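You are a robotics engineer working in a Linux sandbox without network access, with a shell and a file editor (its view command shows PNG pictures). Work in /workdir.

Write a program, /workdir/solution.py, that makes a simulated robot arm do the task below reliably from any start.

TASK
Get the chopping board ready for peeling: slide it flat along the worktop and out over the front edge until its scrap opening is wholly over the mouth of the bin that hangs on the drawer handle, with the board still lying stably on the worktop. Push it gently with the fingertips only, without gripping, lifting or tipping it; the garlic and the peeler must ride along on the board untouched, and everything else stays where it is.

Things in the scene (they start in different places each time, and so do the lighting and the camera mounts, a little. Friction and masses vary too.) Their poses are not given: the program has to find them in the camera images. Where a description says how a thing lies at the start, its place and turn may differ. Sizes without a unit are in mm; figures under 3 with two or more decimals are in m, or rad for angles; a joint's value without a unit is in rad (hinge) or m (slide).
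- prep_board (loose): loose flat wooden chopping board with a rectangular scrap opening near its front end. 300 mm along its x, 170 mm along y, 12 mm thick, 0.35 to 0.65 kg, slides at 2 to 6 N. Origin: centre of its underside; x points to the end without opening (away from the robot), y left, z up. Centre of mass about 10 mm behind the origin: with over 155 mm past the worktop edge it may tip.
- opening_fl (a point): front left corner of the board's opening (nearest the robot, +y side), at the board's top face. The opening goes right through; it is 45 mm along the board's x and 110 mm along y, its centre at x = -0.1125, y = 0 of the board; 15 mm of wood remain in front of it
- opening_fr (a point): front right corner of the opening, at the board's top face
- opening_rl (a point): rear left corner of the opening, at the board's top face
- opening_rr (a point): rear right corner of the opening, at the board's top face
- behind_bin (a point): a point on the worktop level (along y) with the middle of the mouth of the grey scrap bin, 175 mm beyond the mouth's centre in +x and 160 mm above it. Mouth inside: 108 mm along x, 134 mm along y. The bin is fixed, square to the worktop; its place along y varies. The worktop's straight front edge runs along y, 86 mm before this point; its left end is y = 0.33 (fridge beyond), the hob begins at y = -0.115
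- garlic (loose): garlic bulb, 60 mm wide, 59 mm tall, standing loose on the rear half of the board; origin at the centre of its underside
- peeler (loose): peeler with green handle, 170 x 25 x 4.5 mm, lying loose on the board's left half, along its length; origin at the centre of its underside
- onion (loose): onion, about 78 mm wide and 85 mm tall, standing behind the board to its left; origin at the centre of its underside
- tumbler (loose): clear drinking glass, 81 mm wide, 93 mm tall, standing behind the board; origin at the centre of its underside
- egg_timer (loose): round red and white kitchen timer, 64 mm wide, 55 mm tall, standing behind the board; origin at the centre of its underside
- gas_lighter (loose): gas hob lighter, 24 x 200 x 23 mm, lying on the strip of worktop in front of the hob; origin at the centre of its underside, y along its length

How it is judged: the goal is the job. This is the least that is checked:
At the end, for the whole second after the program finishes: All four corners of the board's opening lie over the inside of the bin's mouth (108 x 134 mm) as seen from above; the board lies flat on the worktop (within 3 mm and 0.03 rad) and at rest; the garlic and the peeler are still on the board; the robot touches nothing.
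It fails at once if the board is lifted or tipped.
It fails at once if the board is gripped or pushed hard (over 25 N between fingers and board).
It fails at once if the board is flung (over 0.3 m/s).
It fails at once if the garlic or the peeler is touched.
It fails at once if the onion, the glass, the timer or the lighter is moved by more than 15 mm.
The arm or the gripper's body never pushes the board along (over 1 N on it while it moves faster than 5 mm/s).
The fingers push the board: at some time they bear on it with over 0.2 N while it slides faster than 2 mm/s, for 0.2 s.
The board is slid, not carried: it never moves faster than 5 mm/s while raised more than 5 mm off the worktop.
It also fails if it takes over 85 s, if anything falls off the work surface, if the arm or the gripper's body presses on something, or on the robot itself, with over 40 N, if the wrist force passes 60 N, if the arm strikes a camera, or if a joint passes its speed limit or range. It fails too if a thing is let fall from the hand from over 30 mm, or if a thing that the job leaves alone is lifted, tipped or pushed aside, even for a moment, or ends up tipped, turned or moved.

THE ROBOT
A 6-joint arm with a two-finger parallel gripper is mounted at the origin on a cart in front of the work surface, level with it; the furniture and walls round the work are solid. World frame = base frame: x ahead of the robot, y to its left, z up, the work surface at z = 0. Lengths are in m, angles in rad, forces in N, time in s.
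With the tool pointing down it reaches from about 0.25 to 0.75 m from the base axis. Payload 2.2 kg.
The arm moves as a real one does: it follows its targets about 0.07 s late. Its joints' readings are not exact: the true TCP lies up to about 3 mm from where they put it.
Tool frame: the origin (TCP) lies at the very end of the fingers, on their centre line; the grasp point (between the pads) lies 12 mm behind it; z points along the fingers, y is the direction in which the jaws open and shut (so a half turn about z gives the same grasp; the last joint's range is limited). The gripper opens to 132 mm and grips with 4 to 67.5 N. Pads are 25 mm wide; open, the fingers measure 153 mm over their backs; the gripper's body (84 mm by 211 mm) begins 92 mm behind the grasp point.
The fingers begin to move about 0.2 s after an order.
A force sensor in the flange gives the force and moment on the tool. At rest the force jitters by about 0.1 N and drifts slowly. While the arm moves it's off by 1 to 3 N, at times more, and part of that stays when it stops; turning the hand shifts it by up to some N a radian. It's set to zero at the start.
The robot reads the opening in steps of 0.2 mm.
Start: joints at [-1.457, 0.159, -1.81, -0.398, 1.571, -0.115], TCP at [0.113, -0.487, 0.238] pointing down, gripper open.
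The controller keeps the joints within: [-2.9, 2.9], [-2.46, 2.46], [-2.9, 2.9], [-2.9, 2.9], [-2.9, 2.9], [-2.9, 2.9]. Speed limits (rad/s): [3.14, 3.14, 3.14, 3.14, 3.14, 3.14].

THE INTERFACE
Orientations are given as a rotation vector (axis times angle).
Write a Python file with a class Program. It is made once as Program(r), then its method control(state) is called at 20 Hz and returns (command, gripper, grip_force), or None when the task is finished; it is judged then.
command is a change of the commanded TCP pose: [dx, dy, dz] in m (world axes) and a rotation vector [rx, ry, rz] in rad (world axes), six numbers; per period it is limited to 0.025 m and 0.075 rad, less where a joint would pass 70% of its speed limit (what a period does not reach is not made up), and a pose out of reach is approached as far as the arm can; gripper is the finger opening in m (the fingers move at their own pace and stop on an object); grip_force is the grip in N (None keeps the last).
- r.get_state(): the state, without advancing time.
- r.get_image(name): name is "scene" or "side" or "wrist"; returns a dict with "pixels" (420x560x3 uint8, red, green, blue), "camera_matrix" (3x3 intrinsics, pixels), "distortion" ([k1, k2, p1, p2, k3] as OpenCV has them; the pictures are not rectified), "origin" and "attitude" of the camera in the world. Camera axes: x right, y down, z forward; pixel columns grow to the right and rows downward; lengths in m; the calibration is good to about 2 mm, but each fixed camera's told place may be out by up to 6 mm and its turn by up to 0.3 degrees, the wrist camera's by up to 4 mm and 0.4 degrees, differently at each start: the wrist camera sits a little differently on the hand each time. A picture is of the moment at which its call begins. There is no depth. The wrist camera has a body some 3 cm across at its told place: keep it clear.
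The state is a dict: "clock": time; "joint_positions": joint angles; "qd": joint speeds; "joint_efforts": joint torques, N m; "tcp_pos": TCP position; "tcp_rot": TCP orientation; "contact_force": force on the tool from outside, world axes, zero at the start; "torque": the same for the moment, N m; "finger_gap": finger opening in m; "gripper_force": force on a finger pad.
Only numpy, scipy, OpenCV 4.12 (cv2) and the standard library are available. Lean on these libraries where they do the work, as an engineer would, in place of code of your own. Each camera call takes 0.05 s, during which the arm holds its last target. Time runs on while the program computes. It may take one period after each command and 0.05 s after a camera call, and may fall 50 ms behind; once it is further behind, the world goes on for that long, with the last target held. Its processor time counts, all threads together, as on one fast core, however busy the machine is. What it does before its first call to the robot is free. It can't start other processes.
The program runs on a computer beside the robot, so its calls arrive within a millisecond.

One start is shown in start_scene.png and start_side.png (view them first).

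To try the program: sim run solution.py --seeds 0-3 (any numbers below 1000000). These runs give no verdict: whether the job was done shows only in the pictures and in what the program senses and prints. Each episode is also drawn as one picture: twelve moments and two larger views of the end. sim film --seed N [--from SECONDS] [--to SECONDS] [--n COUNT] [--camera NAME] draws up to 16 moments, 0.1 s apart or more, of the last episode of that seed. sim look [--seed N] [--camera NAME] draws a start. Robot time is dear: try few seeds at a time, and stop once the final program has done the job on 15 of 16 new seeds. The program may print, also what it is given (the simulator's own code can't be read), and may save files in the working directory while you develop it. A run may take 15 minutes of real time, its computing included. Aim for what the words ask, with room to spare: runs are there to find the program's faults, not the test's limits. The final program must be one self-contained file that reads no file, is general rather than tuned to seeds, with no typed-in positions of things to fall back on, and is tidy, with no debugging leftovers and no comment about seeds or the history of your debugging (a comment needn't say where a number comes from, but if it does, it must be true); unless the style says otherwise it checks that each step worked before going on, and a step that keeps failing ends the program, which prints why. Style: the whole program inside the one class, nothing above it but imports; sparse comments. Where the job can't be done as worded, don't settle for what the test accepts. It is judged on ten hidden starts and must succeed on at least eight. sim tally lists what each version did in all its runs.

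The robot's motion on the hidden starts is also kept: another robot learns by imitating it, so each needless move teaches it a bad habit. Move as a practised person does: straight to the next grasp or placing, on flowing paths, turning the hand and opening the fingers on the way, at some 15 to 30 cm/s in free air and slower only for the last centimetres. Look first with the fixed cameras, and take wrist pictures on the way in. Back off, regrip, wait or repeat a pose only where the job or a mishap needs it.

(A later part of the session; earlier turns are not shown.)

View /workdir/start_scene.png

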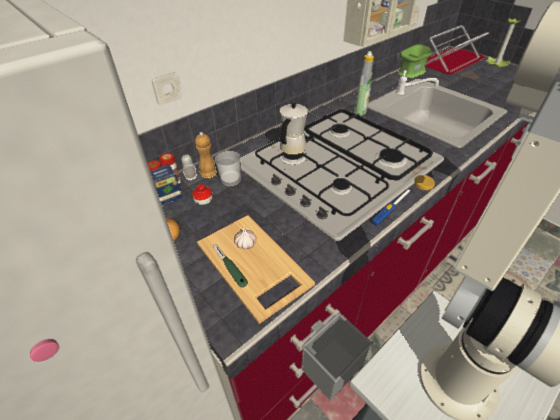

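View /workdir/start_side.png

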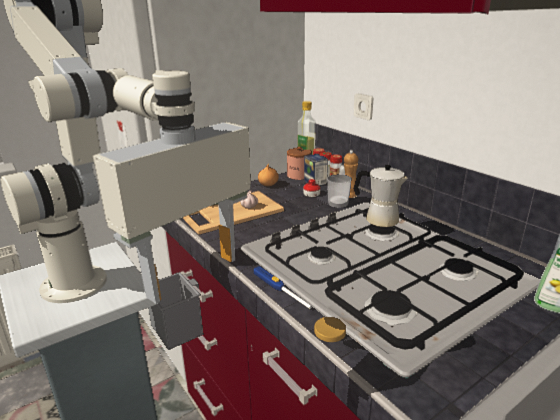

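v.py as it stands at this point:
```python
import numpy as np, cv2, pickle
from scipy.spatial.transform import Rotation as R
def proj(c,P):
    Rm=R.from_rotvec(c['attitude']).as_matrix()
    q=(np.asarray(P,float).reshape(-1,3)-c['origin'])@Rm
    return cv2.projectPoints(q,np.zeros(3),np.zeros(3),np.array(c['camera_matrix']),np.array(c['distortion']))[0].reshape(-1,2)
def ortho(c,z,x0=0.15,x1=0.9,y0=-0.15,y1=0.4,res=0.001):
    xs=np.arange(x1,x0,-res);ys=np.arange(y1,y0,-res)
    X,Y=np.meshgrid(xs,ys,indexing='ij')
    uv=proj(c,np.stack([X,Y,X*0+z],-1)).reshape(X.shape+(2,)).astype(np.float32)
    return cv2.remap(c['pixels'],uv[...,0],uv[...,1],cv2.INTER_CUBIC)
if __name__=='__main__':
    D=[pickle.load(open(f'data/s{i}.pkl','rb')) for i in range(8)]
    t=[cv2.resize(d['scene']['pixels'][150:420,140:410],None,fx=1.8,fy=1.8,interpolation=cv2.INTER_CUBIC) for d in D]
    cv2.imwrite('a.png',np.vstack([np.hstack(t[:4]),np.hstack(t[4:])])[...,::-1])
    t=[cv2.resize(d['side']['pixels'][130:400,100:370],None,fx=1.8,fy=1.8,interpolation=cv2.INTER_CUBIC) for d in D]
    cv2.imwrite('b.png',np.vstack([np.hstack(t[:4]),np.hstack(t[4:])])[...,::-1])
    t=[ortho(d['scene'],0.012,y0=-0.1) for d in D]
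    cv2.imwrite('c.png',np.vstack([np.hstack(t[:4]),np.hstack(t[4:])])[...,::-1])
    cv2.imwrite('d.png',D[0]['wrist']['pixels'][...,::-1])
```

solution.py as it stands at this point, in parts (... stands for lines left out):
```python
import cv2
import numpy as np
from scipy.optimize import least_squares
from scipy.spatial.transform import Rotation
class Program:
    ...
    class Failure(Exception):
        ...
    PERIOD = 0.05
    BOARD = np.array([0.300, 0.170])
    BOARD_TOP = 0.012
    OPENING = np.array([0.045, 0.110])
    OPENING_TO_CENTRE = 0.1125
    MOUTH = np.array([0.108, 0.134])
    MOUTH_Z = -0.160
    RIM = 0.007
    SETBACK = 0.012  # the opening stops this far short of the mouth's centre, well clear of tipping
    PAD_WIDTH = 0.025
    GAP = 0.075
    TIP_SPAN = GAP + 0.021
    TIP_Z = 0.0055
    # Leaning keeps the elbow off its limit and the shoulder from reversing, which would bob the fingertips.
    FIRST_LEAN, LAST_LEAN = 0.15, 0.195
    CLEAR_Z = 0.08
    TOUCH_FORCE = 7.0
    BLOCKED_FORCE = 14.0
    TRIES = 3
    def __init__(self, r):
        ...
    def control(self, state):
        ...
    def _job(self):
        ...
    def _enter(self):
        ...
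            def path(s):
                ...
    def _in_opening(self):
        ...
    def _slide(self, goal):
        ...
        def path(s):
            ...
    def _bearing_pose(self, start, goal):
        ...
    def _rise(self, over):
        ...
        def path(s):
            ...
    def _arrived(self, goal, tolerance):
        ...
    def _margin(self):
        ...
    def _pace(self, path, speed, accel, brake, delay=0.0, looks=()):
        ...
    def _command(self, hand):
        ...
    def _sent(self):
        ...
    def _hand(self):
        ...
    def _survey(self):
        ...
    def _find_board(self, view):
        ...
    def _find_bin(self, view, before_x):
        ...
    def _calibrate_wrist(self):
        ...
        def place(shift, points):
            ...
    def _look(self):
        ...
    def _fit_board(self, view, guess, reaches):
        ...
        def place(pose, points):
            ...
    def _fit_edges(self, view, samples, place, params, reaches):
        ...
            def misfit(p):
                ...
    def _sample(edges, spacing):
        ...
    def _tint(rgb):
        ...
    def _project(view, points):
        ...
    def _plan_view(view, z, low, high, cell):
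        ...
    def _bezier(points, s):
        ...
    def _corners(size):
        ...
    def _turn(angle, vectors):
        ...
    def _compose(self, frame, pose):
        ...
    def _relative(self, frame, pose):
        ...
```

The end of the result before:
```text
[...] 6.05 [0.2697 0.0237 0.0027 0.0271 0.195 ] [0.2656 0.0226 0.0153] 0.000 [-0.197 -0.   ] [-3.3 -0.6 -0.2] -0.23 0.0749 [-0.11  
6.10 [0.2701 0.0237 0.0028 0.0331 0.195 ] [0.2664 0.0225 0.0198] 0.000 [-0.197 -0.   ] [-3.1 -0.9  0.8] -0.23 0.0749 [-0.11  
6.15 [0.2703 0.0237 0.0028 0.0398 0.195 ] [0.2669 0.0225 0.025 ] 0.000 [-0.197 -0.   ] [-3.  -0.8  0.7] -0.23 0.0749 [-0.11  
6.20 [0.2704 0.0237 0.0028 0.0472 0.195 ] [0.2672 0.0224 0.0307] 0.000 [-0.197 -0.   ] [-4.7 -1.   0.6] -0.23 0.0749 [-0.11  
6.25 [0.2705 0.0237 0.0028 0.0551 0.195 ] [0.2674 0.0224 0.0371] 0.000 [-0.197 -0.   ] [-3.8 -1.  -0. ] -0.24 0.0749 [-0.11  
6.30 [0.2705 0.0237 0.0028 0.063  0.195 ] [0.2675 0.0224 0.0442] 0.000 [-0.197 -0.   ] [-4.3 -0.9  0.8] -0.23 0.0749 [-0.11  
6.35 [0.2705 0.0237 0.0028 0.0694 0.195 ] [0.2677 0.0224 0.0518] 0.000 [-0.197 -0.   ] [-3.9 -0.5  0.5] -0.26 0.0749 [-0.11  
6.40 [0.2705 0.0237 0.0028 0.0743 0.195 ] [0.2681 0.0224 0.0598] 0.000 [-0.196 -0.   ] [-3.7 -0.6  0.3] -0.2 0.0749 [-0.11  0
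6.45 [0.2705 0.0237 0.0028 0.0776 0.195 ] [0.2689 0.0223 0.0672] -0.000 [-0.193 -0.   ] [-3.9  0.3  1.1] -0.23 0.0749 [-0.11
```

```bash
cd /workdir; sed -i 's/TIP_Z = 0.0055/TIP_Z = 0.006/' solution.py
cat > fault.py <<'E'

    nl=0; ns=0
    def _look(s):
        s.nl+=1
        return False if s.nl<=2 else super()._look()
    def _slide(s, goal):
        s.ns+=1
        yield from super()._slide(goal+(np.array([.006,.012,.03]) if s.ns==1 else 0))
        print('slide',s.ns,round(s.state['clock'],2),(s.board-goal).round(4))
E
cat solution.py tail.py fault.py > dev.py; sim run dev.py --seeds 105; cat solution.py
```

```text
seed 105: ran (11.45 s)
  peaks (forces smoothed over 0.04 s; joint_speed as a share of its limit): {'wrist_N': 3.32, 'joint_speed': 0.39}
  printed:
    slide 1 8.05 [0.0063 0.0117 0.0326]
    slide 2 8.95 [0.0001 0.0006 0.0096]
    Done: the opening is over the bin with 12 mm to spare
    key 421926 start [0.413 0.147 0.146] end [0.2673 0.0357 0.0035] mouth [0.2547 0.0358]
seed 105 drawn, picture: /workdir/pics/film_31_105.png
1 run
import cv2
import numpy as np
from scipy.optimize import least_squares
from scipy.spatial.transform import Rotation


class Program:
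    """Steers the board over the bin with two fingertips standing loose in its opening.

    Planar poses are (x, y, yaw); the board's pose is that of its opening's centre.
    Hand poses are (x, y, yaw, z, lean), the lean pointing the fingers a little towards the robot.
    """

    class Failure(Exception):
        pass

    PERIOD = 0.05
    BOARD = np.array([0.300, 0.170])
    BOARD_TOP = 0.012
    OPENING = np.array([0.045, 0.110])
    OPENING_TO_CENTRE = 0.1125
    MOUTH = np.array([0.108, 0.134])
    MOUTH_Z = -0.160
    RIM = 0.007
    SETBACK = 0.012  # the opening stops this far short of the mouth's centre, well clear of tipping
    PAD_WIDTH = 0.025
    GAP = 0.075
    TIP_SPAN = GAP + 0.021
    TIP_Z = 0.006
    # Leaning keeps the elbow off its limit and the shoulder from reversing, which would bob the fingertips.
    FIRST_LEAN, LAST_LEAN = 0.15, 0.195
    CLEAR_Z = 0.08
    TOUCH_FORCE = 7.0
    BLOCKED_FORCE = 14.0
    TRIES = 3

    def __init__(self, r):
        self.r = r
        self.state = None
        self.camera_shift = np.zeros(3)
        self.job = self._job()

    def control(self, state):
        self.state = state
        try:
            return next(self.job, None)
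        except self.Failure as why:
            print(f"Stopped: {why}")
            return None

    # The job

    def _job(self):
        self.sent_pos = np.array(self.state["tcp_pos"])
        self.sent_rot = Rotation.from_rotvec(self.state["tcp_rot"])
        self.board, bin_centre = self._survey()
        board_to_bin = bin_centre - self.board[:2]
        self._calibrate_wrist()

        yield from self._enter()
        # Only the scene camera's difference is kept, so its mounting error drops out.
        self.mouth = self.board[:2] + board_to_bin
        goal = np.array([self.mouth[0] + self.SETBACK, self.mouth[1], 0.0])
        try:
            for _ in range(self.TRIES):
                yield from self._slide(goal)
                if self._arrived(goal, tolerance=0.005):
                    break
        except self.Failure:
            yield from self._rise(self.board)
            raise
        yield from self._rise(self.board)

        if not any(self._look() for _ in range(self.TRIES)):
            raise self.Failure("the board cannot be seen for the final check")
        if not self._arrived(goal, tolerance=0.010):
            raise self.Failure("the board does not lie with its opening over the bin")
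        print(f"Done: the opening is over the bin with {1000 * self._margin():.0f} mm to spare")

    def _enter(self):
        """Sweep down into the opening, refining its place with the wrist camera on the way."""
        for _ in range(self.TRIES):
            start, aim = self._sent(), self._in_opening()

            def path(s):
                above = np.r_[aim[:3], start[3], self.FIRST_LEAN]
                return self._bezier([start, 0.55 * start + 0.45 * above, above, aim], s)

            seen, rest = False, self.state["contact_force"][2]
            for s, look in self._pace(path, speed=0.28, accel=0.6, brake=0.22, looks=(0.75, 0.92)):
                if look:
                    seen = self._look() or seen
                if self.state["tcp_pos"][2] > 0.03:
                    rest = self.state["contact_force"][2]
                elif not seen or self.state["contact_force"][2] - rest > self.TOUCH_FORCE:
                    break
                aim += 0.4 * (self._in_opening() - aim)
                yield self._command(path(s))
            else:
                return
            yield from self._rise(self._sent()[:3])
        raise self.Failure("the fingertips cannot find their way into the opening")

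    def _in_opening(self):
        return np.r_[self.board, self.TIP_Z, self.FIRST_LEAN]

    def _slide(self, goal):
        """Push the board straight to the goal, measuring the fingertips' play in the opening."""
        start, start_lean = self.board.copy(), self._sent()[4]
        play = self._relative(start, self._sent()[:3])
        wanted = self._bearing_pose(start, goal)
        rest = np.array(self.state["contact_force"][:2])
        rate = np.array([0.0015, 0.0015, 0.025])

        def path(s):
            return start + s * (goal - start)

        delay = max(0.15, self.PERIOD * np.max(np.abs(wanted - play) / rate) - 0.2)
        for s, look in self._pace(path, speed=0.10, accel=0.12, brake=0.10, delay=delay, looks=(0.25, 0.6, 0.88)):
            self.board = self._compose(self._hand(), self._relative(play, np.zeros(3)))
            if np.linalg.norm(self.state["contact_force"][:2] - rest) > self.BLOCKED_FORCE:
                raise self.Failure("the board is blocked")
            if look and self._look():
                wanted = self._relative(self.board, self._hand())
                if np.linalg.norm(wanted[:2]) > self.OPENING[0] / 2:
                    raise self.Failure("the board does not follow the fingertips")
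            play += np.clip(0.35 * (wanted - play), -rate, rate)
            lean = start_lean + s ** 2 * (self.LAST_LEAN - start_lean)
            yield self._command(np.r_[self._compose(path(s), play), self.TIP_Z, lean])
        if not any(self._look() for _ in range(self.TRIES)):
            raise self.Failure("the board cannot be seen after the push")

    def _bearing_pose(self, start, goal):
        """Hand pose in the opening at which the fingertips bear on the walls that drive this move."""
        slack = (self.OPENING[0] - self.PAD_WIDTH) / 2
        turn = goal[2] - start[2]
        along, across = self._turn(-(start[2] + turn / 2), goal[:2] - start[:2])
        across += self.OPENING_TO_CENTRE * turn
        # Moment of the sliding friction about the fingertips, against what one wall can supply.
        moment = (self.BOARD @ self.BOARD / 12) * turn + (self.OPENING_TO_CENTRE + 0.022) * across
        if abs(moment) < abs(along) * self.TIP_SPAN / 2:
            return np.array([np.sign(along) * slack, 0.0, 0.0])
        return np.array([0.0, 0.0, np.sign(moment) * 2 * slack / self.TIP_SPAN])

    def _rise(self, over):
        """Ease across to a planar pose, off any wall of the opening, and rise clear of the board."""
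        start = self._sent()
        points = [start] + [np.r_[over, z, start[4]] for z in (start[3], start[3] + 0.015, self.CLEAR_Z)]

        def path(s):
            return self._bezier(points, s)

        for s, _ in self._pace(path, speed=0.2, accel=0.25, brake=0.6):
            yield self._command(path(s))

    def _arrived(self, goal, tolerance):
        return np.linalg.norm(self.board[:2] - goal[:2]) < tolerance and self._margin() > 0.011 - tolerance

    def _margin(self):
        """Least distance from a corner of the opening to the rim, negative outside the mouth."""
        corners = self._turn(self.board[2], self._corners(self.OPENING)) + self.board[:2]
        return np.min(self.MOUTH / 2 - np.abs(corners - self.mouth))

    # Motion

    def _pace(self, path, speed, accel, brake, delay=0.0, looks=()):
        """Yield for each period the path parameter and whether a picture is due."""
        s = np.linspace(0, 1, 200)
        steps = np.diff([path(u) for u in s], axis=0)
        steps[:, 2] *= 0.1
        steps = np.linalg.norm(steps[:, :4], axis=1)
        done = np.cumsum(steps) - steps / 2
        v = np.minimum(speed, np.sqrt(2 * np.minimum(accel * done, brake * (steps.sum() - done))))
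        times = delay + np.r_[0, np.cumsum(steps / np.maximum(v, 1e-4))]
        due, t, soon = list(np.interp(looks, s, times)), 0.0, False
        while t < times[-1]:
            look, soon = soon, bool(due) and t + 2 * self.PERIOD > due[0]
            if soon:
                due.pop(0)
            # A picture holds the arm for a period; the steps before and after it make that up.
            t += self.PERIOD * (1 + 0.5 * look + 0.5 * soon)
            yield np.interp(t, times, s), look

    def _command(self, hand):
        step = hand[[0, 1, 3]] - self.sent_pos
        spin = (Rotation.from_euler("xyz", [np.pi, hand[4], hand[2]]) * self.sent_rot.inv()).as_rotvec()
        step *= 0.024 / max(0.024, np.linalg.norm(step))
        spin *= 0.07 / max(0.07, np.linalg.norm(spin))
        self.sent_pos = self.sent_pos + step
        self.sent_rot = Rotation.from_rotvec(spin) * self.sent_rot
        return np.r_[step, spin], self.GAP, None

    def _sent(self):
        _, lean, yaw = self.sent_rot.as_euler("xyz")
        return np.r_[self.sent_pos[:2], yaw, self.sent_pos[2], lean]

    def _hand(self):
        return np.r_[self.state["tcp_pos"][:2], Rotation.from_rotvec(self.state["tcp_rot"]).as_euler("xyz")[2]]

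    # Vision

    def _survey(self):
        for _ in range(self.TRIES):
            view = self.r.get_image("scene")
            board = self._find_board(view)
            bin_centre = None if board is None else self._find_bin(view, before_x=board[0])
            if bin_centre is not None:
                return board, bin_centre
        raise self.Failure(f"the scene camera cannot find the {'board' if board is None else 'bin'}")

    def _find_board(self, view):
        """Match the board's shape to the wood in a plan view, then fit its edges."""
        low, cell = np.array([0.1, -0.3]), 0.004
        plan = self._plan_view(view, self.BOARD_TOP, low, (0.95, 0.45), cell)
        wood = np.clip(self._tint(plan), 0.05, 0.2)
        cells = cell * np.moveaxis(np.mgrid[-45:46, -45:46][::-1], 0, 2)
        matches = []
        for yaw in np.arange(-0.8, 0.81, 0.04):
            local = self._turn(-yaw, cells)
            shape = (np.all(np.abs(local) < self.BOARD / 2, axis=2)
                     & np.any(np.abs(local + [self.OPENING_TO_CENTRE, 0]) > self.OPENING / 2, axis=2))
            shape = shape.astype(np.float32)
            _, score, _, spot = cv2.minMaxLoc(cv2.matchTemplate(wood, shape, cv2.TM_CCOEFF))
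            matches.append((score, *(low + cell * np.array(spot) - cells[0, 0]), yaw))
        centre = np.array(max(matches)[1:])
        guess = self._compose(centre, np.array([-self.OPENING_TO_CENTRE, 0, 0]))
        return self._fit_board(view, guess, reaches=(7, 3))

    def _find_bin(self, view, before_x):
        """Find the edges of the bin's rim around a grey inside, in a plan view at the height of its mouth."""
        low, cell = np.array([0.05, -0.2]), 0.001
        plan = cv2.GaussianBlur(self._plan_view(view, self.MOUTH_Z, low, (before_x, 0.35), cell), (0, 0), 1.0)
        inner, outer = (np.round(size / cell).astype(int) for size in (self.MOUTH, self.MOUTH + 2 * self.RIM))
        shade, sides = np.log(plan + 30), []
        for xy, axis in ((0, 1), (1, 0)):
            # The root lets the faint edges of a rim in shadow count beside the strong ones.
            edge = np.sqrt(np.linalg.norm(np.gradient(shade, axis=axis), axis=2))
            edge = cv2.blur(edge, (1, inner[1]) if xy == 0 else (inner[0], 1))
            sides += [np.roll(edge, way * outer[xy] // 2, axis) + 0.5 * np.roll(edge, way * inner[xy] // 2, axis)
                      for way in (-1, 1)]
        grey = np.ptp(plan, axis=2) < 0.2 * plan.max(axis=2)
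        clutter = cv2.blur(np.sqrt(np.abs(cv2.Laplacian(shade[..., 1], -1))), tuple(inner - 10))
        score = (np.prod(sides, axis=0) ** 0.25 - clutter) * (cv2.blur(np.float32(grey), tuple(outer)) > 0.9)
        _, best, _, spot = cv2.minMaxLoc(score[:, :-outer[0] // 2])
        return low + cell * np.array(spot) if best > 0.25 else None

    def _calibrate_wrist(self):
        """Correct the wrist camera's told place from where it sees the finger pads."""
        view = self.r.get_image("wrist")
        tool = Rotation.from_rotvec(self.state["tcp_rot"])
        half, thickness, end, top = 0.0116, 0.002, -0.0015, -0.03  # the coloured part of a pad
        edges = []
        for side in (-1, 1):
            face = side * self.state["finger_gap"] / 2
            back = face + side * thickness
            edges += [([-half, face, end], [half, face, end], [0, 0, 1]),
                      ([half, back, end], [half, back, top], [1, 0, 0]),
                      ([-half, face, end], [-half, face, top], [-1, 0, 0])]
        samples = self._sample(edges, 0.002)

        def place(shift, points):
            return tool.apply(points - shift) + self.state["tcp_pos"]

        shift, agree = self._fit_edges(view, samples, place, np.zeros(3), reaches=(9, 4))
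        if agree.mean() > 0.5 and np.linalg.norm(shift) < 0.009:
            self.camera_shift = shift
        else:
            print("The finger pads were not recognised; using the wrist camera's told place")

    def _look(self):
        """Update the board's pose from a wrist picture; False if it was not recognised."""
        tool = Rotation.from_rotvec(self.state["tcp_rot"])
        view = dict(self.r.get_image("wrist"))
        view["origin"] = view["origin"] + tool.apply(self.camera_shift)
        fit = self._fit_board(view, np.r_[self.board, 0.0], reaches=(22, 8, 4))
        if fit is None or abs(fit[3]) > 0.012:
            return False
        self.board = fit[:3]
        return True

    def _fit_board(self, view, guess, reaches):
        """Fit the top edges of the board and its opening whose walls face away from the camera.

        A fourth number in the guess, an error in height, is fitted as well.
        """
        eye = self._relative(guess[:3], np.r_[view["origin"][:2], 0])[:2]
        edges = []
        for size, centre, sign in ((self.BOARD, self.OPENING_TO_CENTRE, 1), (self.OPENING, 0, -1)):
            corners = self._corners(size) + [centre, 0]
            for a, b in zip(corners, np.roll(corners, -1, axis=0)):
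                out = sign * self._turn(-np.pi / 2, b - a) / np.linalg.norm(b - a)
                if out @ (eye - a) < 0:
                    edges.append((np.r_[a, self.BOARD_TOP], np.r_[b, self.BOARD_TOP], np.r_[out, 0]))
        samples = self._sample(edges, 0.005)

        def place(pose, points):
            return np.c_[self._turn(pose[2], points[:, :2]) + pose[:2], points[:, 2] + pose[3:].sum()]

        pose, agree = self._fit_edges(view, samples, place, guess, reaches)
        ends, flanks = (np.abs(samples[2][agree, :2]) > 0.5).sum(axis=0)
        return pose if ends >= 10 and flanks >= 25 else None

    def _fit_edges(self, view, samples, place, params, reaches):
        """Fit place(params, points) to the outline of a yellowish thing; also tell which samples agree."""
        points, tangents, outwards = samples
        pixels = view["pixels"].astype(np.float32)
        for reach in reaches:
            at, ahead, outside = (self._project(view, place(params, points + 1e-3 * d))
                                  for d in (0, tangents, outwards))
            normals = self._turn(np.pi / 2, ahead - at)
            normals *= (np.sign(np.sum(normals * (outside - at), axis=1))
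                        / np.linalg.norm(normals, axis=1))[:, None]
            offsets = np.arange(-reach - 2, reach + 2.1, 0.25)
            grid = (at[:, None] + offsets[:, None] * normals[:, None]).astype(np.float32)
            profiles = cv2.blur(cv2.remap(pixels, grid[..., 0], grid[..., 1], cv2.INTER_LINEAR), (5, 1))
            contrast = np.linalg.norm(profiles[:, 4:-12] - profiles[:, 12:-4], axis=2)
            tint = self._tint(profiles)
            contrast *= (tint[:, :-16] > 0.1) & (tint[:, 16:] < 0.55 * tint[:, :-16])
            in_view = np.all((grid > 0) & (grid < np.array(pixels.shape[1::-1]) - 1), axis=(1, 2))
            found = in_view & (contrast.max(axis=1) > 12)
            if found.sum() < 10:
                return params, np.zeros(len(points), bool)
            hits = at + offsets[8 + contrast.argmax(axis=1), None] * normals

            def misfit(p):
                return np.sum((self._project(view, place(p, points)) - hits) * normals, axis=1)

            params = least_squares(lambda p: misfit(p)[found], params, loss="cauchy", f_scale=reach / 6,
                                   x_scale=0.01, ftol=1e-3, max_nfev=15).x
        return params, found & (np.abs(misfit(params)) < 1.5)

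    @staticmethod
    def _sample(edges, spacing):
        """Points, tangents and outward normals along edges given as (from, to, outward)."""
        rows = []
        for a, b, out in np.array(edges, float):
            length = np.linalg.norm(b - a)
            tangent = (b - a) / length
            rows += [(a + d * tangent, tangent, out) for d in np.arange(spacing, length - spacing / 2, spacing)]
        return np.array(rows).transpose(1, 0, 2)

    @staticmethod
    def _tint(rgb):
        """How yellow a colour is, whether in light or in shadow."""
        return (np.minimum(rgb[..., 0], rgb[..., 1]) - rgb[..., 2]) / (rgb[..., 0] + 20)

    @staticmethod
    def _project(view, points):
        local = Rotation.from_rotvec(view["attitude"]).apply(points - view["origin"], inverse=True)
        return cv2.projectPoints(local, np.zeros(3), np.zeros(3), np.array(view["camera_matrix"]),
                                 np.array(view["distortion"]))[0][:, 0]

    @staticmethod
    def _plan_view(view, z, low, high, cell):
        """Resample the picture onto the level plane at height z: columns along x, rows along y."""
        to_world = np.c_[[cell, 0, 0], [0, cell, 0], np.r_[low, z] - view["origin"]]
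        to_camera = Rotation.from_rotvec(view["attitude"]).as_matrix().T @ to_world
        size = tuple(int(n) for n in (high - low) / cell)
        maps = cv2.initUndistortRectifyMap(np.array(view["camera_matrix"]), np.array(view["distortion"]),
                                           np.linalg.inv(to_camera), np.eye(3), size, cv2.CV_32FC1)
        return cv2.remap(view["pixels"].astype(np.float32), *maps, cv2.INTER_LINEAR, borderMode=cv2.BORDER_REPLICATE)

    # Geometry

    @staticmethod
    def _bezier(points, s):
        return np.array([(1 - s) ** 3, 3 * s * (1 - s) ** 2, 3 * s ** 2 * (1 - s), s ** 3]) @ np.array(points)

    @staticmethod
    def _corners(size):
        return np.array([[-1, -1], [1, -1], [1, 1], [-1, 1]]) * size / 2

    @staticmethod
    def _turn(angle, vectors):
        c, s = np.cos(angle), np.sin(angle)
        return vectors @ np.array([[c, s], [-s, c]])

    def _compose(self, frame, pose):
        return frame + np.r_[self._turn(frame[2], pose[:2]), pose[2]]

    def _relative(self, frame, pose):
        return np.r_[self._turn(-frame[2], pose[:2] - frame[:2]), pose[2] - frame[2]]
```

```bash
cd /workdir; sim run solution.py --seeds 2000-2007 | grep -v printed
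```

```text
seed 2000: ran (8.91 s, 0.06 s of it while the program computed)
  peaks (forces smoothed over 0.04 s; joint_speed as a share of its limit): {'wrist_N': 3.96, 'joint_speed': 0.34}
    Done: the opening is over the bin with 11 mm to spare
seed 2001: ran (8.2 s, 0.05 s of it while the program computed)
  peaks (forces smoothed over 0.04 s; joint_speed as a share of its limit): {'wrist_N': 3.94, 'joint_speed': 0.34}
    Done: the opening is over the bin with 11 mm to spare
seed 2002: ran (9.1 s, 0.05 s of it while the program computed)
  peaks (forces smoothed over 0.04 s; joint_speed as a share of its limit): {'wrist_N': 3.97, 'joint_speed': 0.35}
    Done: the opening is over the bin with 11 mm to spare
seed 2003: ran (8.5 s)
  peaks (forces smoothed over 0.04 s; joint_speed as a share of its limit): {'wrist_N': 4.05, 'joint_speed': 0.38}
    Done: the opening is over the bin with 12 mm to spare
seed 2004: ran (8.35 s)
  peaks (forces smoothed over 0.04 s; joint_speed as a share of its limit): {'wrist_N': 3.86, 'joint_speed': 0.35}
    Done: the opening is over the bin with 12 mm to spare
seed 2005: ran (8.75 s)
  peaks (forces smoothed over 0.04 s; joint_speed as a share of its limit): {'wrist_N': 4.05, 'joint_speed': 0.33}
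    Done: the opening is over the bin with 11 mm to spare
seed 2006: ran (8.75 s)
  peaks (forces smoothed over 0.04 s; joint_speed as a share of its limit): {'wrist_N': 3.94, 'joint_speed': 0.33}
    Done: the opening is over the bin with 12 mm to spare
seed 2007: ran (9.01 s, 0.06 s of it while the program computed)
  peaks (forces smoothed over 0.04 s; joint_speed as a share of its limit): {'wrist_N': 3.88, 'joint_speed': 0.35}
    Done: the opening is over the bin with 11 mm to spare
seed 2000 drawn, picture: /workdir/pics/film_39_2000.png
seed 2001 drawn, picture: /workdir/pics/film_39_2001.png
seed 2002 drawn, picture: /workdir/pics/film_39_2002.png
seed 2003 drawn, picture: /workdir/pics/film_39_2003.png
seed 2004 drawn, picture: /workdir/pics/film_39_2004.png
seed 2005 drawn, picture: /workdir/pics/film_39_2005.png
seed 2006 drawn, picture: /workdir/pics/film_39_2006.png
seed 2007 drawn, picture: /workdir/pics/film_39_2007.png
8 run
```

```bash
cd /workdir; sim run solution.py --seeds 2008-2015 | grep -v -e printed -e drawn; python3 - <<'E'
import cv2,numpy as np,glob
for n,r in (('a',range(2000,2008)),('b',range(2008,2016))):
    t=[cv2.imread(glob.glob(f'/workdir/pics/film_*_{s}.png')[0])[675:] for s in r]
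    t=[np.hstack([x[:340,100:520],x[110:450,700:1180]]) for x in t]
    cv2.imwrite(f'/workdir/{n}.png',np.vstack([np.hstack(t[i:i+2]) for i in range(0,8,2)]))
E
sim tally
```

View /workdir/a.png

View /workdir/b.png

```text
seed 2008: ran (8.9 s, 0.05 s of it while the program computed)
  peaks (forces smoothed over 0.04 s; joint_speed as a share of its limit): {'wrist_N': 3.95, 'joint_speed': 0.33}
    Done: the opening is over the bin with 11 mm to spare
seed 2009: ran (8.75 s)
  peaks (forces smoothed over 0.04 s; joint_speed as a share of its limit): {'wrist_N': 3.94, 'joint_speed': 0.33}
    Done: the opening is over the bin with 11 mm to spare
seed 2010: ran (8.25 s, 0.05 s of it while the program computed)
  peaks (forces smoothed over 0.04 s; joint_speed as a share of its limit): {'wrist_N': 4.06, 'joint_speed': 0.33}
    Done: the opening is over the bin with 12 mm to spare
seed 2011: ran (8.6 s)
  peaks (forces smoothed over 0.04 s; joint_speed as a share of its limit): {'wrist_N': 3.95, 'joint_speed': 0.36}
    Done: the opening is over the bin with 11 mm to spare
seed 2012: ran (8.6 s)
  peaks (forces smoothed over 0.04 s; joint_speed as a share of its limit): {'wrist_N': 3.92, 'joint_speed': 0.35}
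    Done: the opening is over the bin with 12 mm to spare
seed 2013: ran (8.15 s)
  peaks (forces smoothed over 0.04 s; joint_speed as a share of its limit): {'wrist_N': 4.0, 'joint_speed': 0.35}
    Done: the opening is over the bin with 11 mm to spare
seed 2014: ran (9.2 s)
  peaks (forces smoothed over 0.04 s; joint_speed as a share of its limit): {'wrist_N': 3.99, 'joint_speed': 0.39}
    Done: the opening is over the bin with 11 mm to spare
seed 2015: ran (8.55 s)
  peaks (forces smoothed over 0.04 s; joint_speed as a share of its limit): {'wrist_N': 3.96, 'joint_speed': 0.35}
    Done: the opening is over the bin with 11 mm to spare
8 run
version 1, grab.py: 16 runs, on seeds 0-7,106,110-111,117,128-129,132,139; peak wrist force 0 N, highest fall 0 mm, largest shift of a thing to be left alone 0 mm
version 2, dev.py: 1 runs, on seeds 3; peak wrist force 4 N, highest fall 0 mm, largest shift of a thing to be left alone 0 mm
version 3, dev.py: 4 runs, on seeds 4-7; peak wrist force 0 N, highest fall 0 mm, largest shift of a thing to be left alone 0 mm
version 4, dev.py: 4 runs, on seeds 4-7; peak wrist force 7 N, highest fall 0 mm, largest shift of a thing to be left alone 0 mm
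version 5, dev.py: 4 runs, on seeds 111,113,129,138; peak wrist force 4 N, highest fall 0 mm, largest shift of a thing to be left alone 0 mm
version 6, dev.py: 1 runs, on seeds 113; peak wrist force 4 N, highest fall 0 mm, largest shift of a thing to be left alone 0 mm
version 7, dev.py: 1 runs, on seeds 105; peak wrist force 3 N, highest fall 0 mm, largest shift of a thing to be left alone 0 mm
version 8, solution.py as it stands: 16 runs, on seeds 2000-2015; peak wrist force 4 N, highest fall 0 mm, largest shift of a thing to be left alone 0 mm
```

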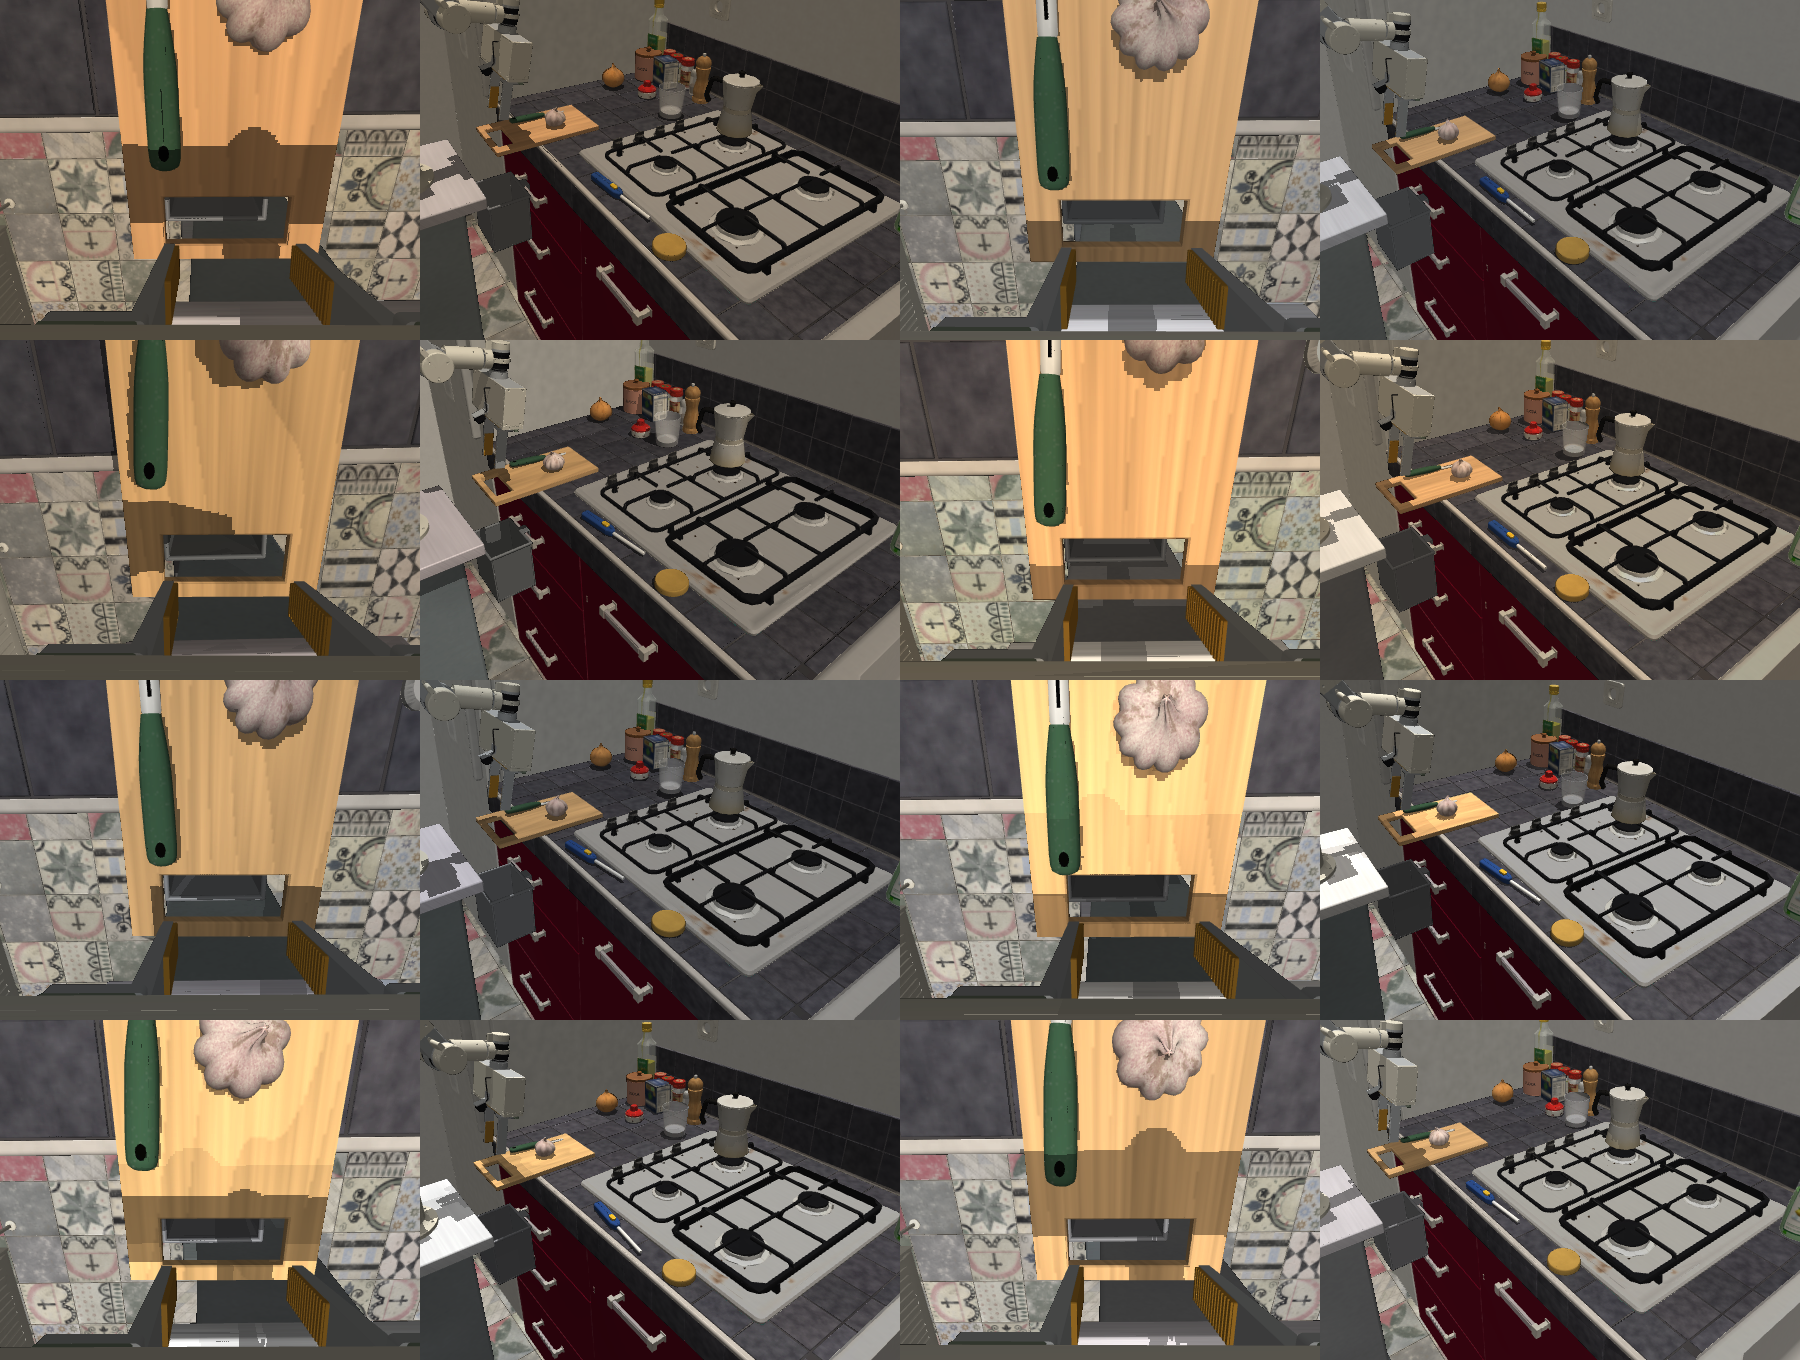

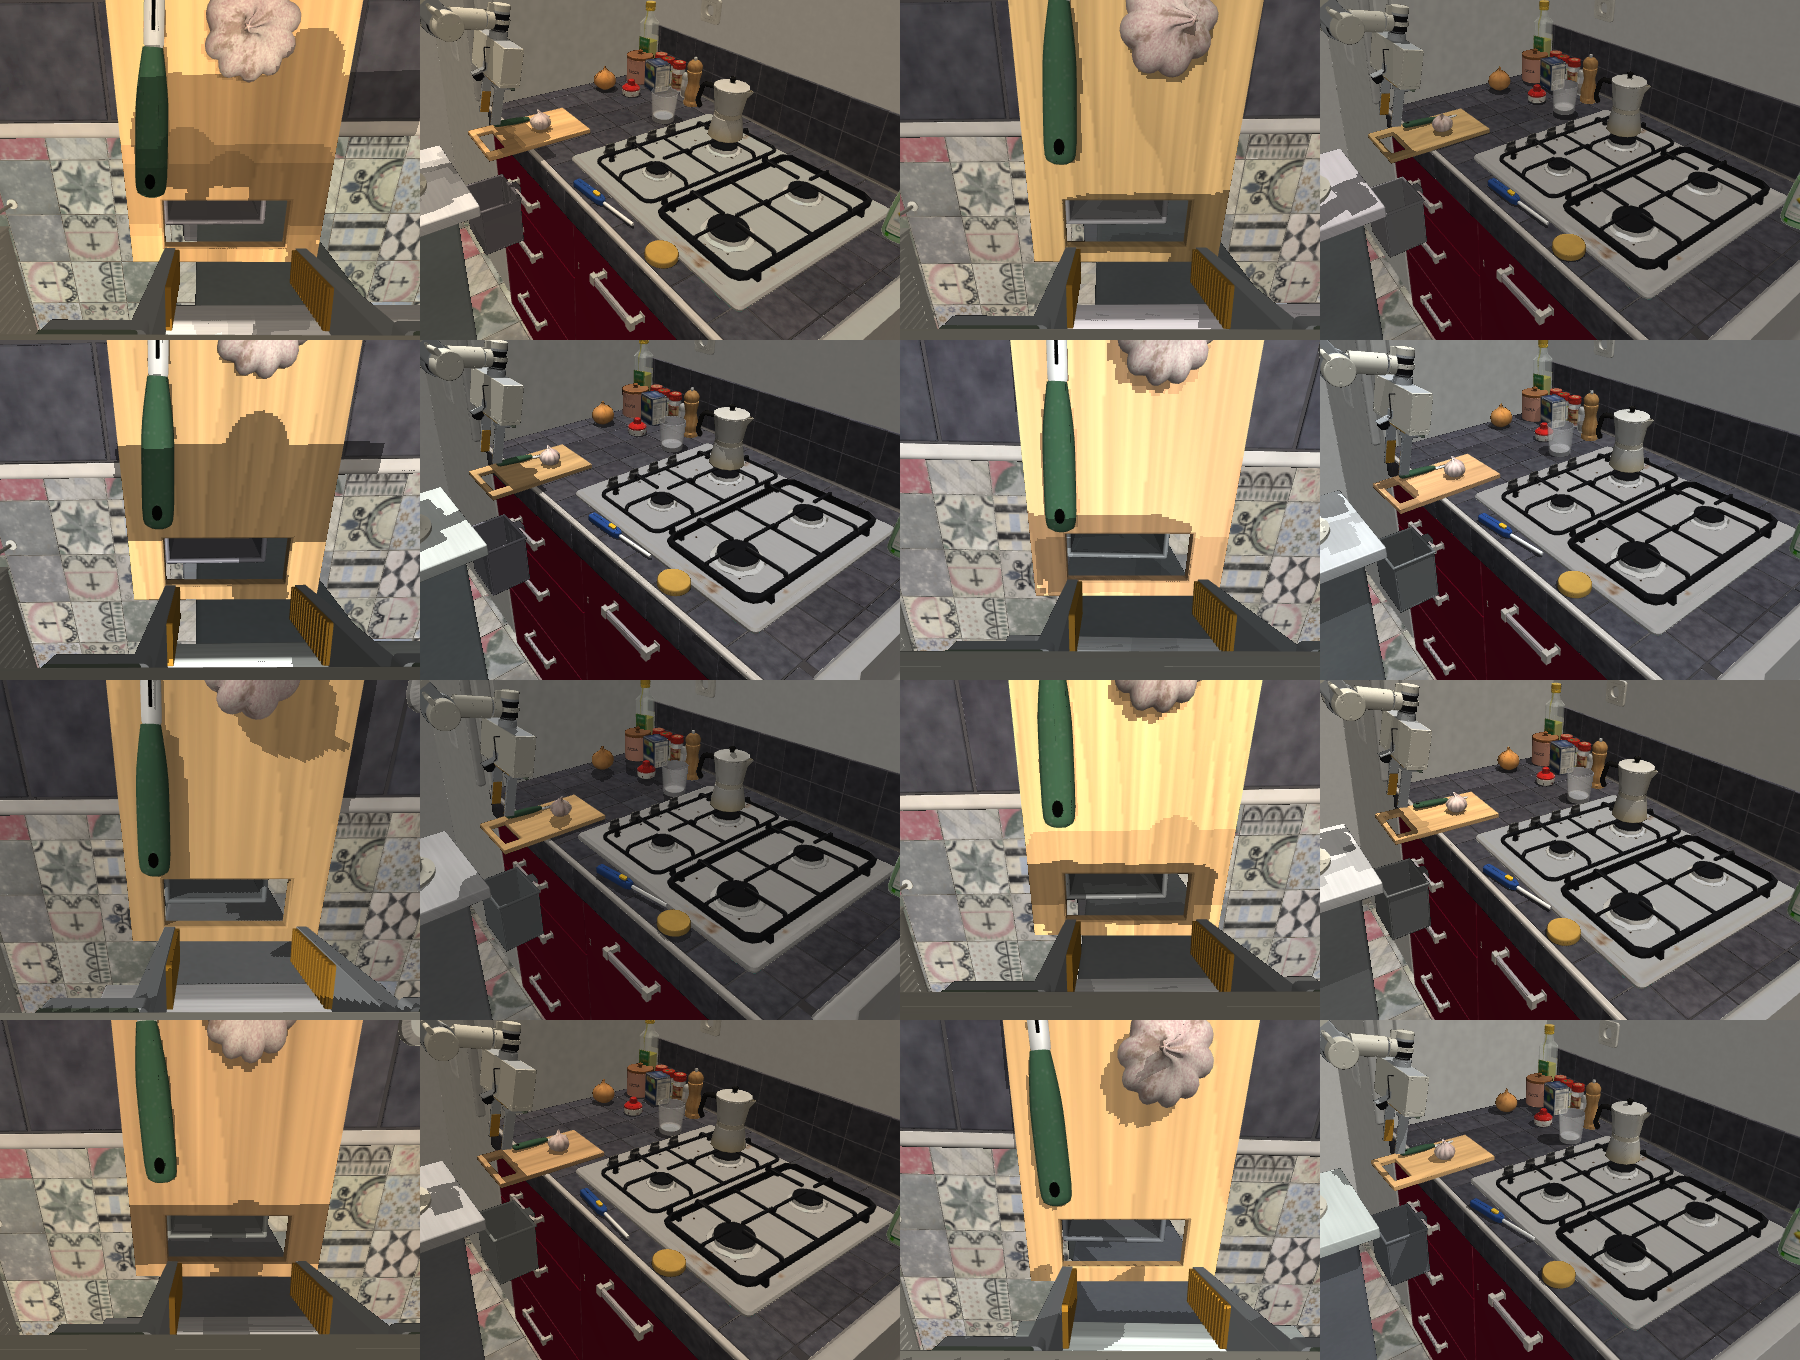

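```bash
cd /workdir; cat > t8.py <<'E'
from v import *
from solution import Program
import glob
p=Program(None)
for k in (145567,177671,412045,421926):
    d=pickle.load(open(f'data/r{k}.pkl','rb'));o=[];A=[]
    for i,g,q,a,uv in d['fits'][2:]:
        _,st,v=d['imgs'][i];v=dict(v);v['origin']=v['origin']+R.from_rotvec(st['tcp_rot']).apply(d['shift'])
        lo=q[:2]-[.02,.12];pl=p._plan_view(v,.012+q[3],lo,q[:2]+[.1,.12],.00025)
        r,c=np.nonzero((pl[...,1]>pl[...,0]*1.1)&(pl[...,1]>pl[...,2]*1.1));L=p._turn(-q[2],np.c_[c,r]*.00025+lo-q[:2]);L=L[(abs(L[:,1]-.055)<.025)&(L[:,0]>.018)]
        e=np.percentile(L[:,0],.1);eye=p._relative(q[:3],np.r_[v['origin'][:2],0]);sl=(eye[0]-e)/(v['origin'][2]-.012)
        o.append((round(float(sl),2),round(float(e-.0225)*1e3,1)))
    print(k,o,'gap at zero slope, -height:',np.polyfit(*np.array(o).T,1)[::-1].round(1))
t=[cv2.resize(cv2.imread(sorted(glob.glob(f'pics/film_*_{s}.png'))[-1])[675+150:675+230,215:315],None,fx=4,fy=4,interpolation=cv2.INTER_NEAREST) for s in (138,113,111,105,2005,2008,2011,2012)]
cv2.imwrite('a.png',np.vstack([np.hstack(t[:4]),np.hstack(t[4:])]))
E
python3 t8.py
```

View /workdir/a.png

```text
145567 [(-0.02, 10.1), (0.24, 5.9), (0.41, 3.3), (0.41, 3.2), (0.41, 3.1), (0.4, 3.1), (0.28, 5.3)] gap at zero slope, -height: [  9.8 -16.2]
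177671 [(0.07, 7.3), (0.26, 4.3), (0.33, 2.8), (0.34, 2.6), (0.37, 2.3), (0.39, 2.2), (0.31, 3.7)] gap at zero slope, -height: [  8.5 -16.6]
412045 [(0.06, 15.9), (0.22, 16.3), (0.29, 15.6), (0.31, 12.8), (0.31, 11.4), (0.31, 11.6), (0.26, 12.4)] gap at zero slope, -height: [ 17.5 -15.2]
421926 [(0.21, 27.5), (0.24, 26.8), (0.29, 25.7), (0.3, 25.4), (0.33, 25.2), (0.34, 25.2), (0.34, 25.2), (0.34, 25.2), (0.34, 25.4), (0.34, 25.5), (0.22, 27.2)] gap at zero slope, -height: [ 30.7 -16.3]
```

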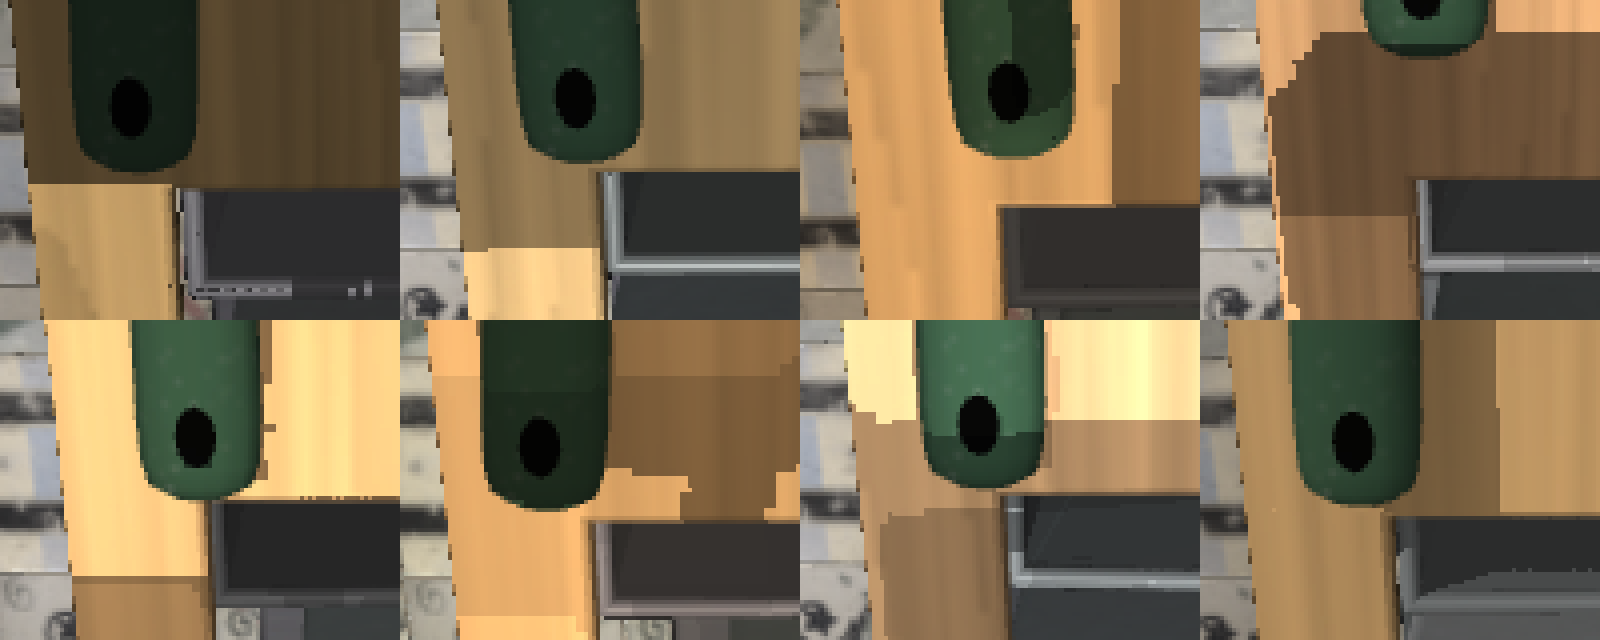

